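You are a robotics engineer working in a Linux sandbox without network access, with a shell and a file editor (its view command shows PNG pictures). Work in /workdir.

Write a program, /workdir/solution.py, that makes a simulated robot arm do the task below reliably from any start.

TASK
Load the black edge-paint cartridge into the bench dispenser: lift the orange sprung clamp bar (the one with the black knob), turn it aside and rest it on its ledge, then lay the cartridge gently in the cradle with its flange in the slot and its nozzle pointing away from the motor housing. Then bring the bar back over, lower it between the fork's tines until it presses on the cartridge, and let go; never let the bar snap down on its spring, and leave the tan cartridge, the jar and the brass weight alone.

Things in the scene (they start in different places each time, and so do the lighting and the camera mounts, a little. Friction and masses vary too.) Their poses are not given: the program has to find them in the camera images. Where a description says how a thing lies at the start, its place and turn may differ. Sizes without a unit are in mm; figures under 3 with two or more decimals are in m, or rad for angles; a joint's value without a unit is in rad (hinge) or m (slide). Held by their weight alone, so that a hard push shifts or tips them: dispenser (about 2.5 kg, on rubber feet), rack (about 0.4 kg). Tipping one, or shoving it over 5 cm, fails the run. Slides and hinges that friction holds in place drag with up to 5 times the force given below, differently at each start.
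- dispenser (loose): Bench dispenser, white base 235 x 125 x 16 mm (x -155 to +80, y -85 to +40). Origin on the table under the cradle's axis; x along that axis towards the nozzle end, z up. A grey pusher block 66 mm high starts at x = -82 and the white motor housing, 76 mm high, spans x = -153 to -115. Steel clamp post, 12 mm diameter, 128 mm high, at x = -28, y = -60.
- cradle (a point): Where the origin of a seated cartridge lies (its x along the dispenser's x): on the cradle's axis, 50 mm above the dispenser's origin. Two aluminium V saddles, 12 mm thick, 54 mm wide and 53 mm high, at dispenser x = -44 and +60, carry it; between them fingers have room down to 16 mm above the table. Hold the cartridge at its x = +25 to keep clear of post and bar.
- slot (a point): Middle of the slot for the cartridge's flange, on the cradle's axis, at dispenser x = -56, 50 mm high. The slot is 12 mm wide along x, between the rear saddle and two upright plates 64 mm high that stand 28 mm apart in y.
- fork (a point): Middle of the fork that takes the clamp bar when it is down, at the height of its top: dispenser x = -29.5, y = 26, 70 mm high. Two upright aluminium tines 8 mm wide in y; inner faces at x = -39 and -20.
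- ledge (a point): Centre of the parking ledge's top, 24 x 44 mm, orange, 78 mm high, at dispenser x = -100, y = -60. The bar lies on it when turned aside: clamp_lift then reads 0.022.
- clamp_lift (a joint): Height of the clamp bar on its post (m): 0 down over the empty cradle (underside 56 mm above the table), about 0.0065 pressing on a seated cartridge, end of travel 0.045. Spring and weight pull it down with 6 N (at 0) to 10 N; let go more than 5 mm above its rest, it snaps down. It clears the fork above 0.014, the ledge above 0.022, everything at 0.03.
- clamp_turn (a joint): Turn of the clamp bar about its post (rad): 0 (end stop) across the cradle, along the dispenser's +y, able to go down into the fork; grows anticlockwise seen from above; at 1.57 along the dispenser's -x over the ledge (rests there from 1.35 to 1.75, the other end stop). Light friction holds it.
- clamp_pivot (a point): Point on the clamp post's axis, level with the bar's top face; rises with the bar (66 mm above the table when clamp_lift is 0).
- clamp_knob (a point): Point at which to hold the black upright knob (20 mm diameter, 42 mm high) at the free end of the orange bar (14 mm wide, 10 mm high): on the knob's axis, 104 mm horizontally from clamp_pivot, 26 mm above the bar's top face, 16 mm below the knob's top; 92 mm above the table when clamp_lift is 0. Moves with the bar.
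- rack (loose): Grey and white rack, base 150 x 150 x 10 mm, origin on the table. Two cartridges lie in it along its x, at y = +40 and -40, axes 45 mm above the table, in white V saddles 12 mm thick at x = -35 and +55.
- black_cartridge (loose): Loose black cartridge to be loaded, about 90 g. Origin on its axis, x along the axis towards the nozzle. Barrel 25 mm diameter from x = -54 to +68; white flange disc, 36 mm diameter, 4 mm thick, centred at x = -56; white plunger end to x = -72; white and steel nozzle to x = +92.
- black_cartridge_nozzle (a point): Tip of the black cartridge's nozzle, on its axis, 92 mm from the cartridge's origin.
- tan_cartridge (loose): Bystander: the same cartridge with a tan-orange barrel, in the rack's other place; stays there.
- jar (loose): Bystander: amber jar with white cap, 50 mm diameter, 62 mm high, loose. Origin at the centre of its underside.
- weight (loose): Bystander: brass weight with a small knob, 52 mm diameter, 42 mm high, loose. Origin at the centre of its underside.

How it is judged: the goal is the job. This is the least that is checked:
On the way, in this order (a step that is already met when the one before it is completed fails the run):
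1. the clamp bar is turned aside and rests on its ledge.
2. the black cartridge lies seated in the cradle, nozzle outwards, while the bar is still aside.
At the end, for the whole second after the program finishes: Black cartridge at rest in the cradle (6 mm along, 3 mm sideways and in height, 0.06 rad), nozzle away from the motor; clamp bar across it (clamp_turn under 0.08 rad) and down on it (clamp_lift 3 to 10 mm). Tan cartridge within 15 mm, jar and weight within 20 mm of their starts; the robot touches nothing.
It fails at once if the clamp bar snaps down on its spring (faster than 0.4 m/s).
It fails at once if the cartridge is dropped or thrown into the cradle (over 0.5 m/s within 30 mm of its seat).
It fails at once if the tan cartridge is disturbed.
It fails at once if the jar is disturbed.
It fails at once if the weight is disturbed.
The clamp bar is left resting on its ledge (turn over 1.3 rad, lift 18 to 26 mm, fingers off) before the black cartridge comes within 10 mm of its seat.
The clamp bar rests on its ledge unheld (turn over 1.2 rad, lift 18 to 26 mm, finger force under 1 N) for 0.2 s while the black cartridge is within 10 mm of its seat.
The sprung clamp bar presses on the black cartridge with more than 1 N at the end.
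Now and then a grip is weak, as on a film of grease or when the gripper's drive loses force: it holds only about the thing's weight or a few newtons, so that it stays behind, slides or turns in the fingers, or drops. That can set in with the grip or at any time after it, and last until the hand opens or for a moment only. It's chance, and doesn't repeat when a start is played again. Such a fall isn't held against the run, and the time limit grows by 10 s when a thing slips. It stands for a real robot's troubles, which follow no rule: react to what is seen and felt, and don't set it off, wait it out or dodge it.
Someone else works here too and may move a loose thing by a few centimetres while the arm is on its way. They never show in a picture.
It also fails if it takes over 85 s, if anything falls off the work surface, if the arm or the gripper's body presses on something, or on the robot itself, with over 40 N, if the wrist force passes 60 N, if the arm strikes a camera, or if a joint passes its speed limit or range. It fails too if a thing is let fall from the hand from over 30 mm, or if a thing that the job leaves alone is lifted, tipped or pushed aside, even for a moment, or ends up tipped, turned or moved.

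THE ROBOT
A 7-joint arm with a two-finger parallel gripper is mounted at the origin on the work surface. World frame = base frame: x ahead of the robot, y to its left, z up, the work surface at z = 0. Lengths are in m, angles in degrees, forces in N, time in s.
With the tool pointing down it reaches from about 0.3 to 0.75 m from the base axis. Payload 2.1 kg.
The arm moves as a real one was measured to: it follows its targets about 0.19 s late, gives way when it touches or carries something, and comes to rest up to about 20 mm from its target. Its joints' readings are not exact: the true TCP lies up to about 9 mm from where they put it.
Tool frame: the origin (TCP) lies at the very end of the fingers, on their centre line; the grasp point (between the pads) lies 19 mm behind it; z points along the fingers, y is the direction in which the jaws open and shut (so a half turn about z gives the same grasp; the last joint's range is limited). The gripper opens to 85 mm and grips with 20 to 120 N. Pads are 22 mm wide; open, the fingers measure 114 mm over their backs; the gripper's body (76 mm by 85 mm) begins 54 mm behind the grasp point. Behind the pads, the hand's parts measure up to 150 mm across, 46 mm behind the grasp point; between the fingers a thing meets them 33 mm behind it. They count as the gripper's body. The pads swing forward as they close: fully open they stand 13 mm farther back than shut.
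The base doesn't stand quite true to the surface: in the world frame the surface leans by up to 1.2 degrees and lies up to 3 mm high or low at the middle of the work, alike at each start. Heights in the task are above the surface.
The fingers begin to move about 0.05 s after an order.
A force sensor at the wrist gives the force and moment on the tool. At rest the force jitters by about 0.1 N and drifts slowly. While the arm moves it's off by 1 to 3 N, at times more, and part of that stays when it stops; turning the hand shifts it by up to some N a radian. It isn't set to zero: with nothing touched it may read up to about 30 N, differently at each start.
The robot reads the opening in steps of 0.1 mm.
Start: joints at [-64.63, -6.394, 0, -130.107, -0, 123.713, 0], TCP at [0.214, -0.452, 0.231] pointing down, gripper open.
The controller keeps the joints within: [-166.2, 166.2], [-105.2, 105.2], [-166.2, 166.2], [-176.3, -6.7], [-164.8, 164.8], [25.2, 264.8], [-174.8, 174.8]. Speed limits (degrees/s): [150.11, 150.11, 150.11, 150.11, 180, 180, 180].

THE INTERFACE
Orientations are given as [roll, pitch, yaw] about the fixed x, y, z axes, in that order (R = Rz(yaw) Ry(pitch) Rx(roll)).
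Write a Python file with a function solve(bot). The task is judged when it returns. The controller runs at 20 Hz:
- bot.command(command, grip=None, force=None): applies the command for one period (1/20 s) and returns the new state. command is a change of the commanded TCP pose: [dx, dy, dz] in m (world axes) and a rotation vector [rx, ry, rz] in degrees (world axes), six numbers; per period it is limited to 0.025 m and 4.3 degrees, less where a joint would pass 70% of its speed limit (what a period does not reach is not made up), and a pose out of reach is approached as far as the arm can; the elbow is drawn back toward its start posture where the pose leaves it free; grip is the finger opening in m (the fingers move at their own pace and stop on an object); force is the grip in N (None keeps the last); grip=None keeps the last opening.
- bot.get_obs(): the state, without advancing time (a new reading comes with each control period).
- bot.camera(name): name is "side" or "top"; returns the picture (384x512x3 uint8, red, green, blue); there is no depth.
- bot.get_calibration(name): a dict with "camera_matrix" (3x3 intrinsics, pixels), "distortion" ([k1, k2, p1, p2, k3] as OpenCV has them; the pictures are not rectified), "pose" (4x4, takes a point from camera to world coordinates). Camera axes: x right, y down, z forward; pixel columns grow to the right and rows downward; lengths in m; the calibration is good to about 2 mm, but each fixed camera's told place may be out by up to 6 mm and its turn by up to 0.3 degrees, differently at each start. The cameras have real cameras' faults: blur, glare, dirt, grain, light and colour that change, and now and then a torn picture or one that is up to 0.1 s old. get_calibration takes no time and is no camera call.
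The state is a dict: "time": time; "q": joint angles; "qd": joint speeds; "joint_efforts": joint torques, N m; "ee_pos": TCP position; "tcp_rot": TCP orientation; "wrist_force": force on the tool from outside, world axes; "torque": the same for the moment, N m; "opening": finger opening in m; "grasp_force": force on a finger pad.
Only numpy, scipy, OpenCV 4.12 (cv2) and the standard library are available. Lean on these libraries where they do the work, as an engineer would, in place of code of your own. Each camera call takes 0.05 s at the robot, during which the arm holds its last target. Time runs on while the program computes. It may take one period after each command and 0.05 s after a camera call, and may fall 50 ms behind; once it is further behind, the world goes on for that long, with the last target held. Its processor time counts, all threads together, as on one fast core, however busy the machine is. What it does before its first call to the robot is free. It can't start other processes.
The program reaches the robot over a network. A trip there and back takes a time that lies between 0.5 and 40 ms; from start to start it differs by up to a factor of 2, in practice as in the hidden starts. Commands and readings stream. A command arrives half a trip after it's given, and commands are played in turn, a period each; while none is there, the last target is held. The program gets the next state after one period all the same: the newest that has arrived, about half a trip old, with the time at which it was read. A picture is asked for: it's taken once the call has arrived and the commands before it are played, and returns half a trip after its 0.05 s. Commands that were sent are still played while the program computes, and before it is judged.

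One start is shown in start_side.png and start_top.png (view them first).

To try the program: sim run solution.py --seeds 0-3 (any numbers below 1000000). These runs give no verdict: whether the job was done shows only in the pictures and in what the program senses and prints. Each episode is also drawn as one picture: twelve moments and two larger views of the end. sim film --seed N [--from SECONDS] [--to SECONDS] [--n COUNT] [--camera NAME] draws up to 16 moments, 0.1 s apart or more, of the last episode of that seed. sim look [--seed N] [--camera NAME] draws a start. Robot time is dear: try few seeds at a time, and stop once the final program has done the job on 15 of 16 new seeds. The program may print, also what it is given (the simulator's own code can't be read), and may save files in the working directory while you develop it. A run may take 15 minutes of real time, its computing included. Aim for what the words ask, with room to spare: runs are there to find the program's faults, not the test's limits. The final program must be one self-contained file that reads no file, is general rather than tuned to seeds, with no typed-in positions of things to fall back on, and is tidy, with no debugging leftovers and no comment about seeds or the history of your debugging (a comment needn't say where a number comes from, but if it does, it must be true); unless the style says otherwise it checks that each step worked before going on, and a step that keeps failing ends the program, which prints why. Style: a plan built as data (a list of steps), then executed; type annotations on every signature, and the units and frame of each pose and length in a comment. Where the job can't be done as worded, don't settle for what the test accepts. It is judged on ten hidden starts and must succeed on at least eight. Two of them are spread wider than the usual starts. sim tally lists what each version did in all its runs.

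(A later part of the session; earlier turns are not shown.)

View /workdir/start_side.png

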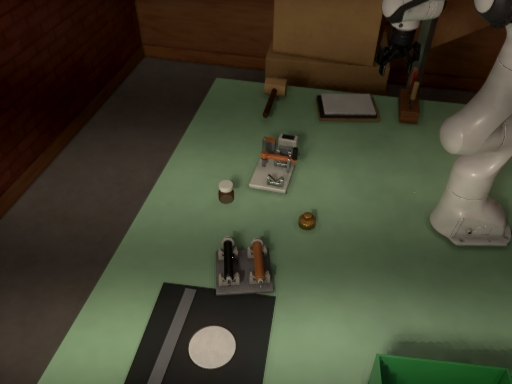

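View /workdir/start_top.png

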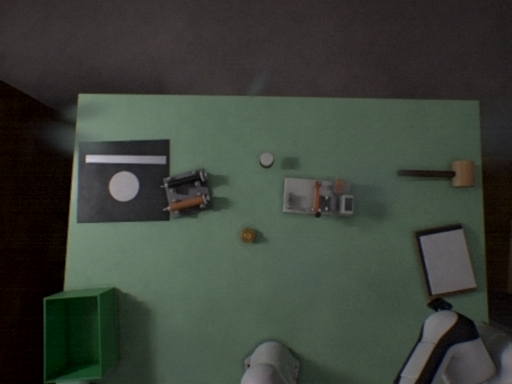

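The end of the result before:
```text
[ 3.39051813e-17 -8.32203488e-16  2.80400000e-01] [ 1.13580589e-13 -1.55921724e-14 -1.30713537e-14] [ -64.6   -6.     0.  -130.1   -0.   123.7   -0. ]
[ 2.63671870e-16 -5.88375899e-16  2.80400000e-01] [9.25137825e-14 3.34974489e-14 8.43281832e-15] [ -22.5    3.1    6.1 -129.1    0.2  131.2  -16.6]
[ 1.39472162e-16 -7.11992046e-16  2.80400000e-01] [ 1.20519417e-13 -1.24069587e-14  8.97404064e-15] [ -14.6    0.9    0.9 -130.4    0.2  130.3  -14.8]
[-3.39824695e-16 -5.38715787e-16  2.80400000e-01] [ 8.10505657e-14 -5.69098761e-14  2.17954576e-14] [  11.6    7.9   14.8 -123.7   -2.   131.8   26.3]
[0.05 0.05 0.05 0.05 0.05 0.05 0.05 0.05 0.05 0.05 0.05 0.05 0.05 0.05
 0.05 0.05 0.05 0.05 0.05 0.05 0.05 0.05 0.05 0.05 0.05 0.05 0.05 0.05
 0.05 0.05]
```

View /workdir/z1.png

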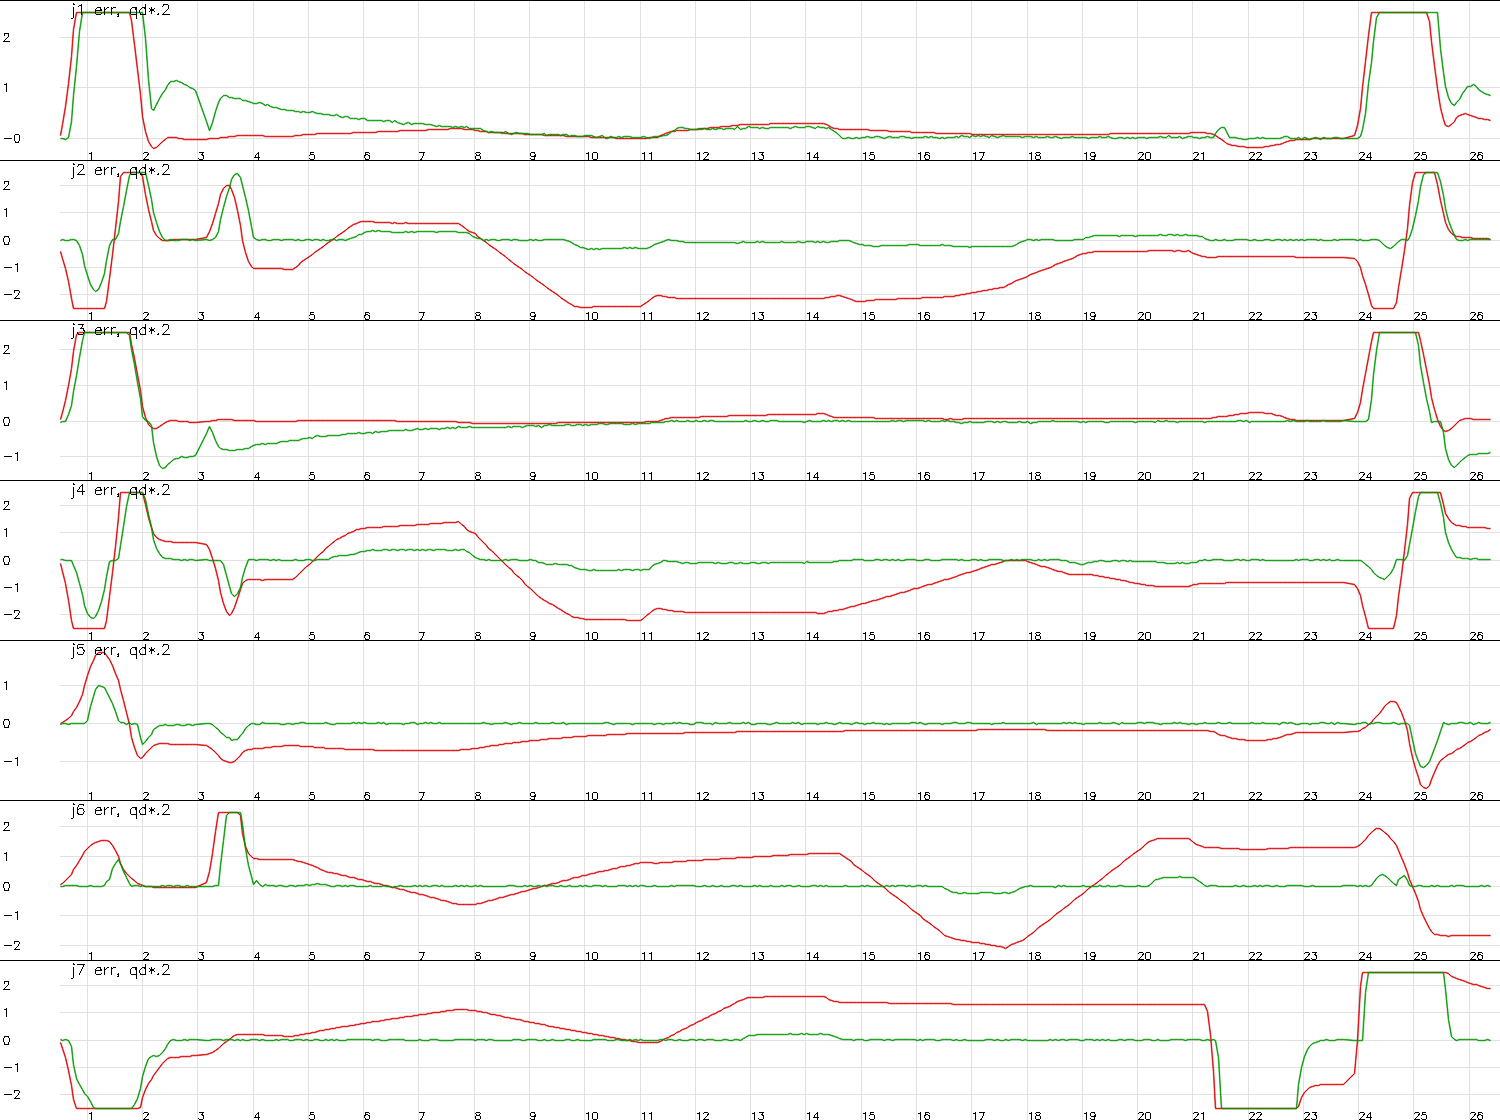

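```bash
cd /workdir; cat > common.py <<'E'
import pickle,glob,numpy as np,cv2
caps=sorted(glob.glob('data/cap_*'))
D=[pickle.load(open(f,'rb')) for f in caps[:2]+sorted(glob.glob('data/ch_*'))[:1]+caps[2:]]
E
python3 -c "
from common import *
I=[]
for d in D[:12]:
  a=np.mean(d['side'],0)[110:330,170:350,::-1]; a=np.clip(a*190/np.median(a[...,1]),0,255).astype(np.uint8); I.append(cv2.resize(a,None,fx=2.2,fy=2.2,interpolation=cv2.INTER_CUBIC))
cv2.imwrite('z1.png',np.vstack([np.hstack(I[i:i+4]) for i in (0,4,8)]))
a=np.mean(D[2]['side'],0)[...,::-1].astype(np.uint8)
cv2.imwrite('z2.png',np.hstack([cv2.resize(c,None,fx=9,fy=9,interpolation=cv2.INTER_LANCZOS4) for c in (a[130:210,225:310],a[250:330,232:317])]))
"
```

View /workdir/z1.png

View /workdir/z2.png

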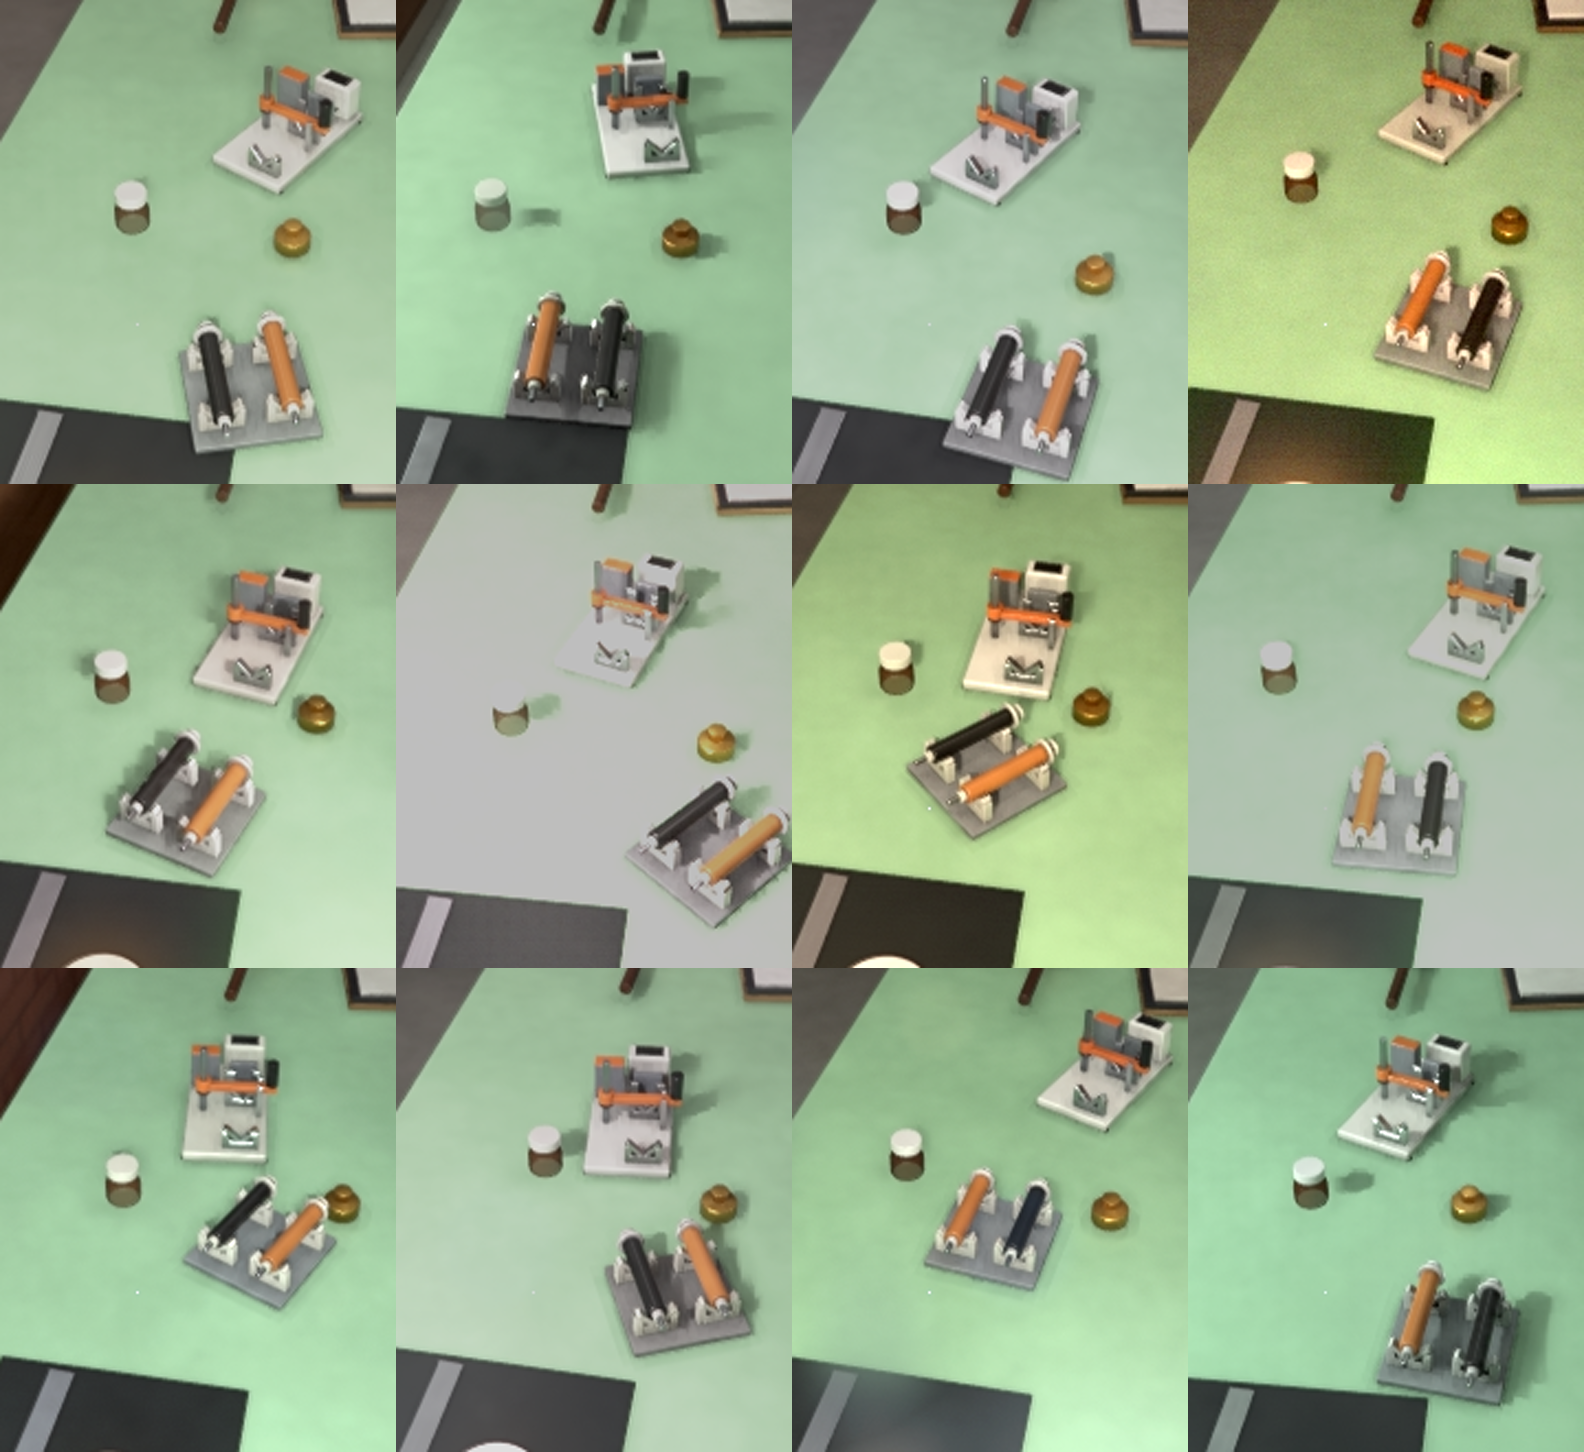

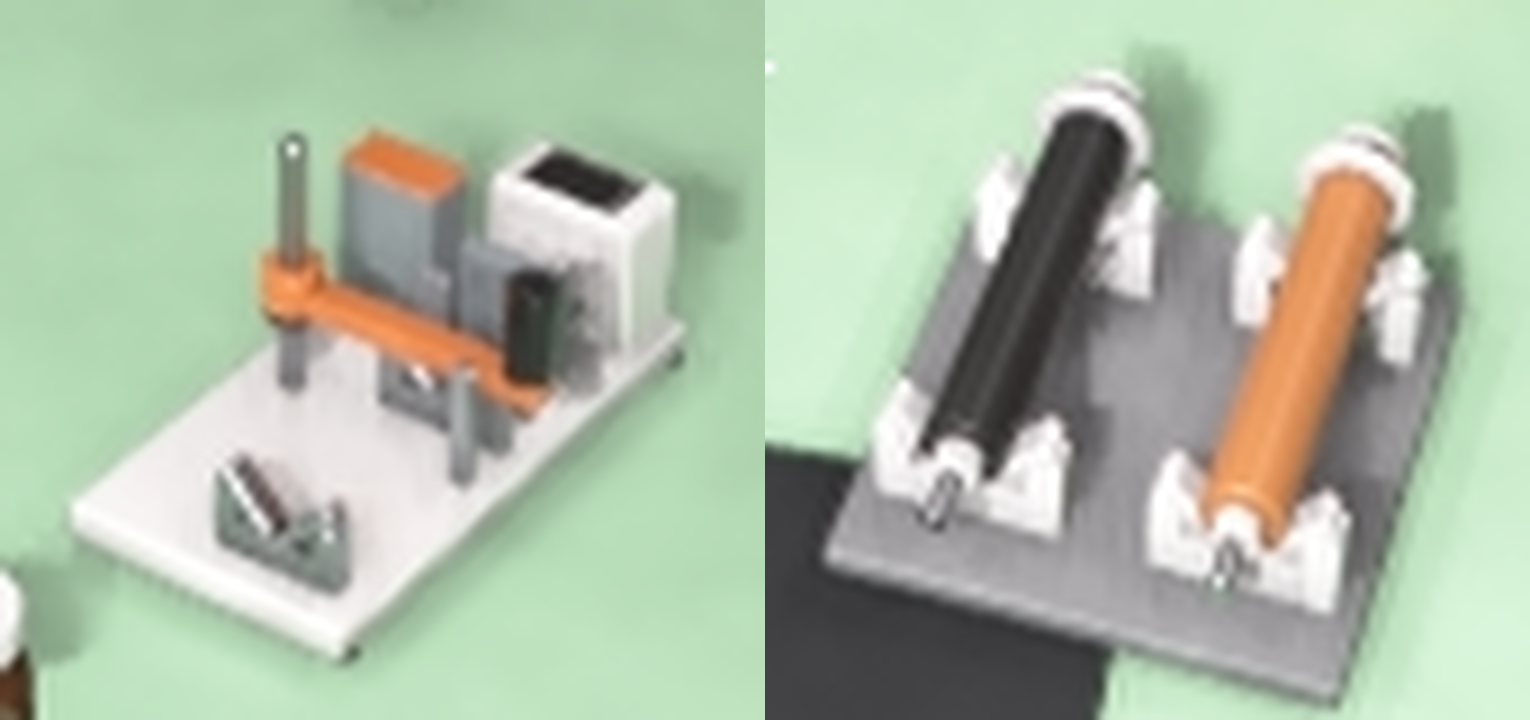

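```bash
cd /workdir; cat > part_head.py <<'E'
"""Load the black cartridge into the bench dispenser and clamp it.

The two cameras find the dispenser and the rack by matching rendered models with the pictures.
Touch does the fine work: the knob's arc gives the clamp post, the cradle gives the height, and
the slot's plates give the flange's place.

Conventions: lengths in m, angles in rad, forces in N and times in s, unless a comment says mm.
"World" is the robot's base frame as the cameras measure it. "Arm" is the same frame as the
joints measure it; the two differ by some millimetres, which are found by touch.
"""
from __future__ import annotations

from collections import deque
from dataclasses import dataclass, field, replace
from typing import Any, Callable, Iterable, Sequence

import cv2
import numpy as np
from scipy.optimize import least_squares
from scipy.spatial.transform import Rotation

cv2.setNumThreads(1)

Array = np.ndarray
MM = 1e-3
UP = np.array([0.0, 0.0, 1.0])


class StepFailed(Exception):
    """A step did not have its effect; the message says why."""


def heading(yaw: float) -> Array:
    """Horizontal unit vector at `yaw` (rad, anticlockwise from the frame's x)."""
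    return np.array([np.cos(yaw), np.sin(yaw), 0.0])


def wrap(angle: float) -> float:
    """The same angle within [-pi, pi)."""
    return (angle + np.pi) % (2 * np.pi) - np.pi


def frame(origin: Sequence[float], yaw: float = 0.0, pitch: float = 0.0) -> Array:
    """4x4 pose of a child frame in its parent's: origin in m, Rz(yaw) Ry(pitch) in rad."""
    cy, sy, cp, sp = np.cos(yaw), np.sin(yaw), np.cos(pitch), np.sin(pitch)
    return np.array([[cy * cp, -sy, cy * sp, origin[0]], [sy * cp, cy, sy * sp, origin[1]],
                     [-sp, 0.0, cp, origin[2]], [0.0, 0.0, 0.0, 1.0]])


def apply(pose: Array, points: Array) -> Array:
    """Points (m) of a child frame in the parent frame of its 4x4 `pose`."""
    return points @ pose[:3, :3].T + pose[:3, 3]


E
cat > part_vision.py <<'E'
# ---------------------------------------------------------------- models of the things

PIVOT = np.array([-28.0, -60.0, 0.0]) * MM  # foot of the clamp post's axis, dispenser frame
SEAT = np.array([0.0, 0.0, 50.0]) * MM      # a seated cartridge's origin, dispenser frame
KNOB_RADIUS = 104 * MM                      # from the post's axis to the knob's
BAR_TOP = 66 * MM                           # above the table, at lift 0
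RACK_PLACE = np.array([0.0, 40.0, 45.0]) * MM  # a cartridge's origin (y is + or -), rack frame

# Rough colours (red, green, blue); a fit adapts them to each picture.
TABLE, WHITE, GREY = (125, 170, 125), (200, 197, 195), (105, 108, 110)
ORANGE, TAN, BLACK = (205, 110, 55), (195, 120, 65), (30, 30, 30)


@dataclass
class Solid:
    """A convex prism of one colour."""
    vertices: Array     # m, frame of its thing
    faces: list[Array]  # vertex indices
    normals: Array      # outward, one per face, frame of its thing
    shades: list[int]   # faces with the same number are taken to be lit alike
    colour: tuple[int, int, int]
    layer: int          # higher layers are painted over lower ones


def prism(outline: Array, axis: int, span: tuple[float, float], colour: tuple[int, int, int],
          layer: int = 1, shades: int = 4) -> Solid:
    """Extrude a convex outline (mm, the other two axes) over `span` (mm) along `axis`."""
    n = len(outline)
    vertices = np.vstack([np.insert(np.array(outline, float), axis, end, 1) for end in span]) * MM
    faces = [np.arange(n), np.arange(n, 2 * n)]
    faces += [np.array([i, (i + 1) % n, (i + 1) % n + n, i + n]) for i in range(n)]
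    first, second, third = (vertices[[face[k] for face in faces]] for k in range(3))
    normals = np.cross(second - first, third - first)
    normals *= np.sign(np.sum(normals * (first - vertices.mean(0)), 1))[:, None]
    return Solid(vertices, faces, normals, [0, 1] + [2 + i * shades // n for i in range(n)],
                 colour, layer)


def box(x: tuple[float, float], y: tuple[float, float], z: tuple[float, float],
        colour: tuple[int, int, int], layer: int = 1) -> Solid:
    """Box between the given bounds (mm, frame of its thing)."""
    corners = np.array([(x[0], y[0]), (x[1], y[0]), (x[1], y[1]), (x[0], y[1])])
    return prism(corners, 2, z, colour, layer)


def rod(centre: tuple[float, float], radius: float, axis: int, span: tuple[float, float],
        colour: tuple[int, int, int], layer: int = 1) -> Solid:
    """Cylinder along `axis` (all in mm, frame of its thing)."""
    angles = (np.arange(12) + 0.5) * np.pi / 6
    outline = np.array(centre) + 1.02 * radius * np.c_[np.cos(angles), np.sin(angles)]
    return prism(outline, axis, span, colour, layer, shades=1)


def saddle(x: float, y: float, floor: float, top: float,
           colour: tuple[int, int, int]) -> list[Solid]:
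    """The two halves of a V saddle centred at x, y (all in mm, frame of its thing)."""
    half = np.array([(0, floor), (27, floor), (27, top - 5), (21, top), (0, top - 21)])
    return [prism(half * (side, 1) + (y, 0), 0, (x - 6, x + 6), colour, shades=5)
            for side in (1, -1)]


def cartridge(colour: tuple[int, int, int]) -> list[Solid]:
    """A cartridge with a barrel of this colour, in its own frame."""
    sections = [(12.5, (-54, 68), colour), (18, (-58, -54), WHITE), (5, (-69, -58), WHITE),
                (11, (-72, -69), WHITE), (7, (68, 78), WHITE), (2.5, (78, 92), GREY)]
    return [rod((0, 0), radius, 0, span, paint, 2) for radius, span, paint in sections]


DISPENSER = [
    box((-155, 80), (-85, 40), (3, 16), WHITE, 0),
    box((-153, -115), (-31, 31), (16, 76), WHITE),
    box((-146, -122), (-21, 21), (76, 77), BLACK, 2),
    box((-98, -82), (-24, 24), (16, 66), GREY),
    box((-112, -88), (-82, -38), (16, 74), GREY),
    box((-112, -88), (-82, -38), (74, 78), ORANGE, 2),
    box((-68, -62), (14, 27), (16, 64), GREY), box((-68, -62), (-27, -14), (16, 64), GREY),
    box((-45, -39), (22, 30), (16, 70), GREY), box((-20, -14), (22, 30), (16, 70), GREY),
    rod((-28, -60), 6, 2, (16, 56), GREY), rod((-28, -60), 6, 2, (72, 128), GREY, 4),
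    *saddle(-44, 0, 16, 53, GREY), *saddle(60, 0, 16, 53, GREY)]
BAR = [box((-7, 7), (10, 112), (56, 66), ORANGE, 3), rod((0, 0), 12, 2, (54, 72), ORANGE, 3),
       rod((0, 104), 10, 2, (66, 108), BLACK, 4)]
RACK = [box((-75, 75), (-75, 75), (0, 10), GREY, 0),
        *(half for x in (-35, 55) for y in (-40, 40) for half in saddle(x, y, 10, 48, WHITE))]
BLACK_CARTRIDGE, TAN_CARTRIDGE = cartridge(BLACK), cartridge(TAN)

# A state is a vector: X, Y, Z (m) and YAW (rad) in the world frame, then the model's own entries.
X, Y, Z, YAW = range(4)
TURN, LIFT = 4, 5                   # dispenser: clamp_turn (rad), clamp_lift (m)
SIDE, BLACK_X, TAN_X = 4, 5, 6      # rack: sign of the black one's y; the cartridges' x (m)
PITCH = 4                           # cartridge: rad, nozzle down is positive
Scene = list[tuple[list[Solid], Array]]  # solids with their 4x4 pose in the world frame
Model = Callable[[Array], Scene]


def dispenser_model(state: Array) -> Scene:
    """The dispenser and its clamp bar."""
    pose = frame(state[:3], state[YAW])
    return [(DISPENSER, pose), (BAR, pose @ frame(PIVOT + state[LIFT] * UP, state[TURN]))]


def rack_model(state: Array) -> Scene:
    """The rack with both cartridges."""
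    pose = frame(state[:3], state[YAW])
    y, z = state[SIDE] * RACK_PLACE[1], RACK_PLACE[2]
    return [(RACK, pose), (BLACK_CARTRIDGE, pose @ frame((state[BLACK_X], y, z))),
            (TAN_CARTRIDGE, pose @ frame((state[TAN_X], -y, z)))]


def cartridge_model(state: Array) -> Scene:
    """The black cartridge alone."""
    return [(BLACK_CARTRIDGE, frame(state[:3], state[YAW], state[PITCH]))]


def changed(state: Array, entries: dict[int, float]) -> Array:
    """A copy of `state` with some entries replaced."""
    result = state.copy()
    result[list(entries)] = list(entries.values())
    return result


# ---------------------------------------------------------------- vision

SUPERSAMPLE = 4
Window = tuple[int, int, int, int]  # left, top, right, bottom in pixels


class View:
    """One camera's picture, with the means to compare models with it."""

    def __init__(self, calibration: dict[str, Array], pictures: Sequence[Array]) -> None:
        self.matrix = np.array(calibration["camera_matrix"], float)
        self.distortion = np.array(calibration["distortion"], float)
        self.pose = np.array(calibration["pose"], float)  # camera in the world frame
        self.inverse = np.linalg.inv(self.pose)
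        self.image = np.median(np.array(pictures, np.float32), axis=0)
        self.clear = np.ones(self.image.shape[:2], np.uint8)  # 0 where the arm is in the way

    def project(self, points: Array) -> Array:
        """Pixels of world points (m); the lenses' distortion is radial."""
        local = apply(self.inverse, points)
        flat = local[:, :2] / local[:, 2:]
        r2 = np.sum(flat * flat, 1, keepdims=True)
        k1, k2, _, _, k3 = self.distortion
        flat *= 1 + r2 * (k1 + r2 * (k2 + r2 * k3))
        return flat @ self.matrix[:2, :2].T + self.matrix[:2, 2]

    def on_plane(self, pixel: Array, height: float) -> Array:
        """The world point (m) seen at `pixel` that has the given z (m)."""
        flat = cv2.undistortPoints(np.array([[pixel]], float), self.matrix, self.distortion)
        ray = self.pose[:3, :3] @ np.append(flat.ravel(), 1.0)
        return self.pose[:3, 3] + ray * (height - self.pose[2, 3]) / ray[2]

    def hide(self, start: Array, end: Array, radius: float) -> None:
        """Ignore the pixels covered by a capsule (world frame, m)."""
        depth = apply(self.inverse, np.array([start, end]))[:, 2].min()
        a, b = np.rint(self.project(np.array([start, end]))).astype(int).tolist()
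        cv2.line(self.clear, a, b, 0, int(2 * radius * self.matrix[0, 0] / depth) + 1)

    def window(self, pixels: Array, margin: int) -> Window:
        """The pixels' bounding box with a margin, within the picture."""
        size = self.image.shape[1::-1]
        low = np.clip(np.floor(pixels.min(0)) - margin, 0, np.subtract(size, 8)).astype(int)
        high = np.clip(np.ceil(pixels.max(0)) + margin, low + 8, size).astype(int)
        return low[0], low[1], high[0], high[1]

    def polygons(self, scene: Scene) -> list[tuple[Array, tuple[int, int, int], Solid]]:
        """Faces that look at the camera, far ones first: pixels, a key for the shade, solid."""
        found = []
        for index, (solids, pose) in enumerate(scene):
            eye = pose[:3, :3].T @ (self.pose[:3, 3] - pose[:3, 3])
            pixels = self.project(apply(pose, np.vstack([s.vertices for s in solids])))
            start = 0
            for number, solid in enumerate(solids):
                corners = solid.vertices[[face[0] for face in solid.faces]]
                facing = np.flatnonzero(((eye - corners) * solid.normals).sum(1) > 0)
                middle = (solid.vertices[0] + solid.vertices[len(solid.vertices) * 3 // 4]) / 2
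                order = (solid.layer, -np.hypot(*(eye - middle)[:2]))
                found += [(order, pixels[start + solid.faces[f]],
                           (index, number, solid.shades[f]), solid) for f in facing]
                start += len(solid.vertices)
        return [entry[1:] for entry in sorted(found, key=lambda entry: entry[0])]

    def outline(self, scene: Scene) -> Array:
        """Pixels of all the scene's vertices."""
        return self.project(np.vstack([apply(pose, solid.vertices)
                                       for solids, pose in scene for solid in solids]))

    def paint(self, scene: Scene, window: Window, colours: dict | None = None,
              scale: int = SUPERSAMPLE) -> Array:
        """Render the window: red, green, blue times coverage, then coverage (0 to 255)."""
        left, top, right, bottom = window
        canvas = np.zeros(((bottom - top) * scale, (right - left) * scale, 4), np.uint8)
        for pixels, key, solid in self.polygons(scene):
            colour = (colours or {}).get(key, solid.colour)
            fill(canvas, pixels, window, scale, (*colour, 255))
        size = (right - left, bottom - top)
        return cv2.resize(canvas, size, interpolation=cv2.INTER_AREA).astype(np.float32)

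    def search(self, model: Model, guesses: Iterable[Array], area: Array,
               shrink: int = 1) -> list[tuple[float, Array]]:
        """Slide each guess over `area` (world points, m, that bound its origin); best first.

        Returns the correlation and the state of each guess's best place.
        """
        features = contrast(self.image, shrink)
        pad = 120 // shrink
        features = cv2.copyMakeBorder(features, pad, pad, pad, pad, cv2.BORDER_REPLICATE)
        left, top, right, bottom = np.array(self.window(self.project(area), 1)) // shrink
        results = []
        for guess in guesses:
            scene = model(guess)
            pixels = self.outline(scene)
            low = (np.floor(pixels.min(0) / shrink).astype(int) - 3) * shrink
            high = (np.ceil(pixels.max(0) / shrink).astype(int) + 3) * shrink
            drawn = self.paint(scene, (*low, *high), scale=2)
            cover = drawn[..., 3] / 255
            template = contrast(drawn[..., :3] + (1 - cover[..., None]) * TABLE, shrink)
            mask = cv2.dilate(cover, np.ones((5, 5)))
            mask *= cv2.getRectSubPix(self.clear, mask.shape[::-1], tuple((low + high - 1) / 2))
            mask = (mask[::shrink, ::shrink] > 0.3).astype(np.float32)
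            origin = self.project(guess[None, :3])[0]
            u, v = np.rint((low - origin) / shrink).astype(int) + pad
            rows, columns = mask.shape
            region = features[top + v:bottom + v + rows, left + u:right + u + columns]
            scores = correlation(region, template, mask)
            _, score, _, (column, row) = cv2.minMaxLoc(scores)
            corner = np.array([left + u + column - pad, top + v + row - pad]) * shrink
            place = self.on_plane(origin + corner - low, guess[Z])
            results.append((score, np.r_[place, guess[3:]]))
        return sorted(results, key=lambda result: -result[0])

    def appearance(self, scene: Scene, window: Window, blur: float) -> tuple[dict, Array, Array]:
        """Learn how the scene looks here: face colours, the background, the pixels that count."""
        left, top, right, bottom = window
        seen = self.image[top:bottom, left:right]
        clear = self.clear[top:bottom, left:right]
        rows, columns = clear.shape
        labels = np.zeros((rows * SUPERSAMPLE, columns * SUPERSAMPLE), np.uint8)
        keys: dict[tuple[int, int, int], int] = {}
        nominal = []
        for pixels, key, solid in self.polygons(scene):
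            if key not in keys:
                keys[key] = len(keys) + 1
                nominal.append(solid.colour)
            fill(labels, pixels, window, SUPERSAMPLE, keys[key])
        count = len(keys) + 1
        cell = np.arange(rows * columns).reshape(rows, columns) * count
        cell = cell.repeat(SUPERSAMPLE, 0).repeat(SUPERSAMPLE, 1)
        shares = np.bincount((cell + labels).ravel(), minlength=rows * columns * count)
        shares = shares.reshape(rows, columns, count).astype(np.float32) / SUPERSAMPLE ** 2
        inside = (shares[..., 0] < 0.9).astype(np.uint8)
        outside = (1 - cv2.dilate(inside, np.ones((5, 5)))) * clear + np.float32(1e-9)
        background = soften(seen * outside[..., None], 2.5) / soften(outside, 2.5)[..., None]
        counts = (cv2.dilate(inside, np.ones((3, 3))) * clear).astype(bool)
        shares = soften(shares, np.hypot(LENS_BLUR, blur))[counts]
        wanted = soften(seen, blur)[counts] - shares[:, :1] * background[counts]
        shares, nominal = shares[:, 1:].astype(float), np.array(nominal, float)
        expected = shares @ nominal
        gain = (expected * wanted).sum(0) / ((expected * expected).sum(0) + 1)
        colours = np.linalg.solve(shares.T @ shares + COLOUR_PRIOR * np.eye(count - 1),
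                                  shares.T @ wanted + COLOUR_PRIOR * gain * nominal)
        return dict(zip(keys, np.clip(colours, 0, 255).tolist())), background, counts

    def predict(self, scene: Scene, window: Window, colours: dict, background: Array,
                blur: float) -> Array:
        """What the window would show if the scene were as given."""
        drawn = soften(self.paint(scene, window, colours), np.hypot(LENS_BLUR, blur))
        return drawn[..., :3] + (1 - drawn[..., 3:] / 255) * background

    def linearise(self, model: Model, state: Array, steps: dict[int, float],
                  blur: float) -> tuple[Array, Array]:
        """Robustly weighted picture residual, and its change per step of each free entry."""
        scene = model(state)
        left, top, right, bottom = window = self.window(self.outline(scene), 6)
        colours, background, counts = self.appearance(scene, window, blur)

        def predicted(trial: Array) -> Array:
            return self.predict(model(trial), window, colours, background, blur)[counts] @ CHROMA

        seen = soften(self.image[top:bottom, left:right], blur)[counts] @ CHROMA
        if len(seen) < 20:
            return np.zeros(1), np.zeros((1, len(steps)))
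        residual = seen - predicted(state)
        size = np.linalg.norm(residual, axis=1, keepdims=True)
        scale = 2 * np.median(size) + 1
        weight = 1 / np.hypot(scale, size)
        slopes = [(predicted(changed(state, {i: state[i] + step}))
                   - predicted(changed(state, {i: state[i] - step}))) * weight / 2
                  for i, step in steps.items()]
        return (residual * weight).ravel(), np.array(slopes).reshape(len(steps), -1).T


LENS_BLUR = 0.7     # pixels
COLOUR_PRIOR = 1.0  # weight of a face's rough colour, in pixels
# Brightness and two colour differences; the latter count more, as shadows change them little.
CHROMA = np.array([[0.33, 1.5, 0.5], [0.33, -1.5, 0.0], [0.33, 0.0, -0.5]], np.float32)


def fill(canvas: Array, pixels: Array, window: Window, scale: int, colour: Any) -> None:
    """Fill a convex polygon (picture pixels) on a `scale` times finer canvas of the window."""
    fine = ((pixels - window[:2] + 0.5) * scale - 0.5) * 16
    cv2.fillConvexPoly(canvas, fine.astype(np.int32), colour, shift=4)


def soften(image: Array, sigma: float) -> Array:
    """Gaussian blur, sigma in pixels."""
    return cv2.GaussianBlur(image, (0, 0), sigma)


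def contrast(image: Array, shrink: int) -> Array:
    """The picture as brightness and colour differences, slightly blurred and shrunk."""
    features = soften(cv2.transform(image.astype(np.float32), CHROMA.T), 0.8)
    return cv2.resize(features, None, fx=1 / shrink, fy=1 / shrink, interpolation=cv2.INTER_AREA)


def correlation(region: Array, template: Array, mask: Array) -> Array:
    """Normalised correlation of the masked template at each place in the region."""
    scores = cv2.matchTemplate(region, template, cv2.TM_CCOEFF_NORMED, mask=mask)
    return np.nan_to_num(scores, nan=0.0, posinf=0.0, neginf=0.0)


def refine(views: Sequence[View], model: Model, state: Array, steps: dict[int, float],
           rounds: int = 6) -> Array:
    """Gauss-Newton fit of the entries in `steps` (entry: a change of about half a pixel)."""
    state = state.copy()
    for number in range(rounds):
        parts = [view.linearise(model, state, steps, 1.0 if number < 2 else 0.4) for view in views]
        residual, slopes = (np.concatenate(part) for part in zip(*parts))
        move = np.linalg.solve(slopes.T @ slopes + 0.1 * np.eye(len(steps)), slopes.T @ residual)
        state[list(steps)] += np.clip(1.3 * move, -3, 3) * list(steps.values())
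        if number >= 2 and np.abs(move).max() < 0.1:
            break
    return state


E
cat part_head.py part_vision.py > vis.py
cat > tv.py <<'E'
from common import *
from vis import *
import time,sys
def sq(c,r): return np.array([[c[0]+a*r,c[1]+b*r,c[2]] for a in(-1,1) for b in(-1,1)])
area=np.array([[x,y,0] for x in(.25,.8) for y in(-.5,.5)])
P={X:.0015,Y:.0015,YAW:.02}
out=[];ims=[]
for n,d in enumerate(D):
    top=View(d['top_cal'],d['top'][:3]);side=View(d['side_cal'],d['side'][:3]);row=[];rr=[]
    for model,gs,fr in((dispenser_model,[np.array([.5,0,0,a,0,0]) for a in np.radians(np.arange(0,360,12))],P),(rack_model,[np.array([.5,0,0,a,s,0,0]) for s in(1,-1) for a in np.radians(np.arange(0,360,12))],{**P,BLACK_X:.0015,TAN_X:.0015})):
        t=time.process_time()
        r=top.search(model,gs,area,2);g=r[0][1]
        t1=time.process_time()
        r2=top.search(model,[changed(g,{YAW:g[YAW]+a}) for a in np.radians([-8,-4,0,4,8])],sq(g,.025));s=refine([top],model,r2[0][1],fr)
        t2=time.process_time()
        r3=side.search(model,[changed(s,{YAW:s[YAW]+a}) for a in np.radians([-8,-4,0,4,8])],sq(s,.06));s2=refine([side],model,r3[0][1],fr)
        t3=time.process_time()
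        oth=max([a for a,b in r if abs(wrap(b[YAW]-g[YAW]))>.6 or np.linalg.norm(b[:2]-g[:2])>.04])
        print(n,model.__name__[:4],'%.2f %.2f | %.2f %.2f'%(r[0][0],oth,r2[0][0],r3[0][0]),(s[:2]*1e3).round(),np.degrees(s[3]).round(1),'side-top',((s2-s)[:2]*1e3).round(1),np.degrees(s2-s)[3].round(2),(s[5:]*1e3).round(1),(s2[5:]*1e3).round(1),'t %.2f %.2f %.2f'%(t1-t,t2-t1,t3-t2))
        rr+=[s,s2]
        for v,st in((top,s),(side,s2)):
            c=v.outline(model(st));c=((c.min(0)+c.max(0))/2).astype(int);w=(c[0]-45,c[1]-45,c[0]+45,c[1]+45)
            col,bg,cn=v.appearance(model(st),w,.3);im=v.image[w[1]:w[3],w[0]:w[2]];k=200/np.percentile(im,90)
            row+=[im*k,v.predict(model(st),w,col,bg,.3)*k]
    ims.append(np.hstack(row));out.append(rr)
pickle.dump(out,open('data/fits.pkl','wb'))
cv2.imwrite('z1.png',cv2.resize(np.vstack(ims[:7])[...,::-1].clip(0,255).astype(np.uint8),None,fx=2.5,fy=2.5,interpolation=cv2.INTER_CUBIC))
E
OMP_NUM_THREADS=1 python3 tv.py
```

View /workdir/z1.png

```text
0 disp 0.66 0.42 | 0.76 0.93 [ 498. -138.] 63.8 side-top [-3.5 18.3] 0.54 [0.] [0.] t 0.32 0.07 0.10
0 rack 0.66 0.60 | 0.70 0.87 [478. 325.] 110.5 side-top [-2.7  3.1] -0.02 [ 1.8 -7.1] [ 1.9 -3.2] t 0.61 0.15 0.18
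1 disp 0.72 0.41 | 0.76 0.82 [ 522. -161.] 106.6 side-top [ 0.9 -0.1] -0.13 [0.] [0.] t 0.33 0.07 0.10
1 rack 0.63 0.59 | 0.61 0.61 [554. 307.] 94.0 side-top [ 0.4 -9.8] -0.74 [-4.9 -7.7] [-1.2 -4.2] t 0.64 0.14 0.17
2 disp 0.74 0.42 | 0.77 0.92 [601. -97.] 68.0 side-top [ 2.9 10.3] -0.52 [0.] [0.] t 0.33 0.08 0.11
2 rack 0.74 0.72 | 0.76 0.87 [482. 346.] 85.3 side-top [2.4 5.8] -0.27 [-3.9 -3.9] [-4.8 -5.8] t 0.66 0.15 0.19
3 disp 0.73 0.44 | 0.78 0.90 [ 554. -174.] 67.0 side-top [ 2.  10.4] 0.16 [0.] [0.] t 0.33 0.07 0.11
3 rack 0.77 0.71 | 0.80 0.90 [483. 237.] 81.5 side-top [-0.4  0.9] 0.21 [-0.4 -6.5] [ 5.1 -1.8] t 0.64 0.15 0.18
4 disp 0.70 0.40 | 0.73 0.92 [517. -35.] 80.2 side-top [0.4 7.2] -0.43 [0.] [0.] t 0.33 0.08 0.10
4 rack 0.74 0.69 | 0.71 0.84 [562. 269.] 73.8 side-top [2.8 1.1] 0.28 [-10.1  -1.7] [-10.2   1.3] t 0.63 0.15 0.15
5 disp 0.65 0.43 | 0.70 0.75 [553. -98.] 76.9 side-top [2.9 9.3] 0.52 [0.] [0.] t 0.31 0.09 0.10
5 rack 0.78 0.72 | 0.82 0.74 [391. 281.] 53.4 side-top [-0.1  2.7] -0.09 [-5.9 -9.1] [-2.8 -9.9] t 0.63 0.15 0.18
6 disp 0.69 0.39 | 0.73 0.92 [542. -40.] 90.3 side-top [3.6 6.2] -0.6 [0.] [0.] t 0.32 0.09 0.08
6 rack 0.74 0.68 | 0.75 0.92 [556. 201.] 47.3 side-top [2.3 4.7] 0.26 [-5.1 -0.7] [-5.  -0.3] t 0.60 0.13 0.15
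7 disp 0.70 0.43 | 0.74 0.93 [ 469. -105.] 73.9 side-top [ 5.  10.6] -0.26 [0.] [0.] t 0.32 0.08 0.07
7 rack 0.78 0.73 | 0.80 0.90 [523. 263.] 93.4 side-top [4.2 0.9] 0.32 [-1.4 -8.6] [ 3.7 -4. ] t 0.64 0.15 0.17
8 disp 0.68 0.40 | 0.74 0.90 [ 579. -115.] 99.9 side-top [ 0.6 -0.9] -1.08 [0.] [0.] t 0.32 0.06 0.07
8 rack 0.76 0.72 | 0.79 0.91 [502. 141.] 68.1 side-top [-2.6 -5.5] -0.07 [ -9.9 -11.3] [-7.4 -8. ] t 0.61 0.14 0.16
9 disp 0.68 0.38 | 0.72 0.87 [559. -61.] 100.0 side-top [-5.8 24.9] -1.61 [0.] [0.] t 0.31 0.06 0.10
9 rack 0.71 0.67 | 0.70 0.81 [463. 241.] 117.5 side-top [-6.9 15.2] -0.49 [-12.6 -11.3] [-14.4 -13.7] t 0.64 0.16 0.18
10 disp 0.74 0.43 | 0.80 0.91 [ 477. -223.] 70.4 side-top [ 6.8 15. ] -0.24 [0.] [0.] t 0.33 0.08 0.08
10 rack 0.85 0.78 | 0.84 0.91 [577. 133.] 85.8 side-top [5.3 7.3] 0.17 [-6.7 -4. ] [-4.2 -1.3] t 0.65 0.13 0.17
11 disp 0.71 0.36 | 0.74 0.74 [ 580. -133.] 71.8 side-top [ 7.3 -0.4] -0.23 [0.] [0.] t 0.33 0.08 0.11
11 rack 0.77 0.69 | 0.74 0.73 [464. 295.] 86.3 side-top [ 2.7 -5.9] -0.85 [ 2.5 -9.1] [ 4.5 -7.3] t 0.63 0.15 0.18
12 disp 0.66 0.42 | 0.73 0.86 [ 595. -177.] 64.9 side-top [18.3  4.4] -0.3 [0.] [0.] t 0.33 0.08 0.10
12 rack 0.73 0.69 | 0.80 0.87 [417. 262.] 63.7 side-top [13.8  2.4] -0.04 [ 2.4 -2.1] [ 2.7 -2.1] t 0.65 0.12 0.13
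```

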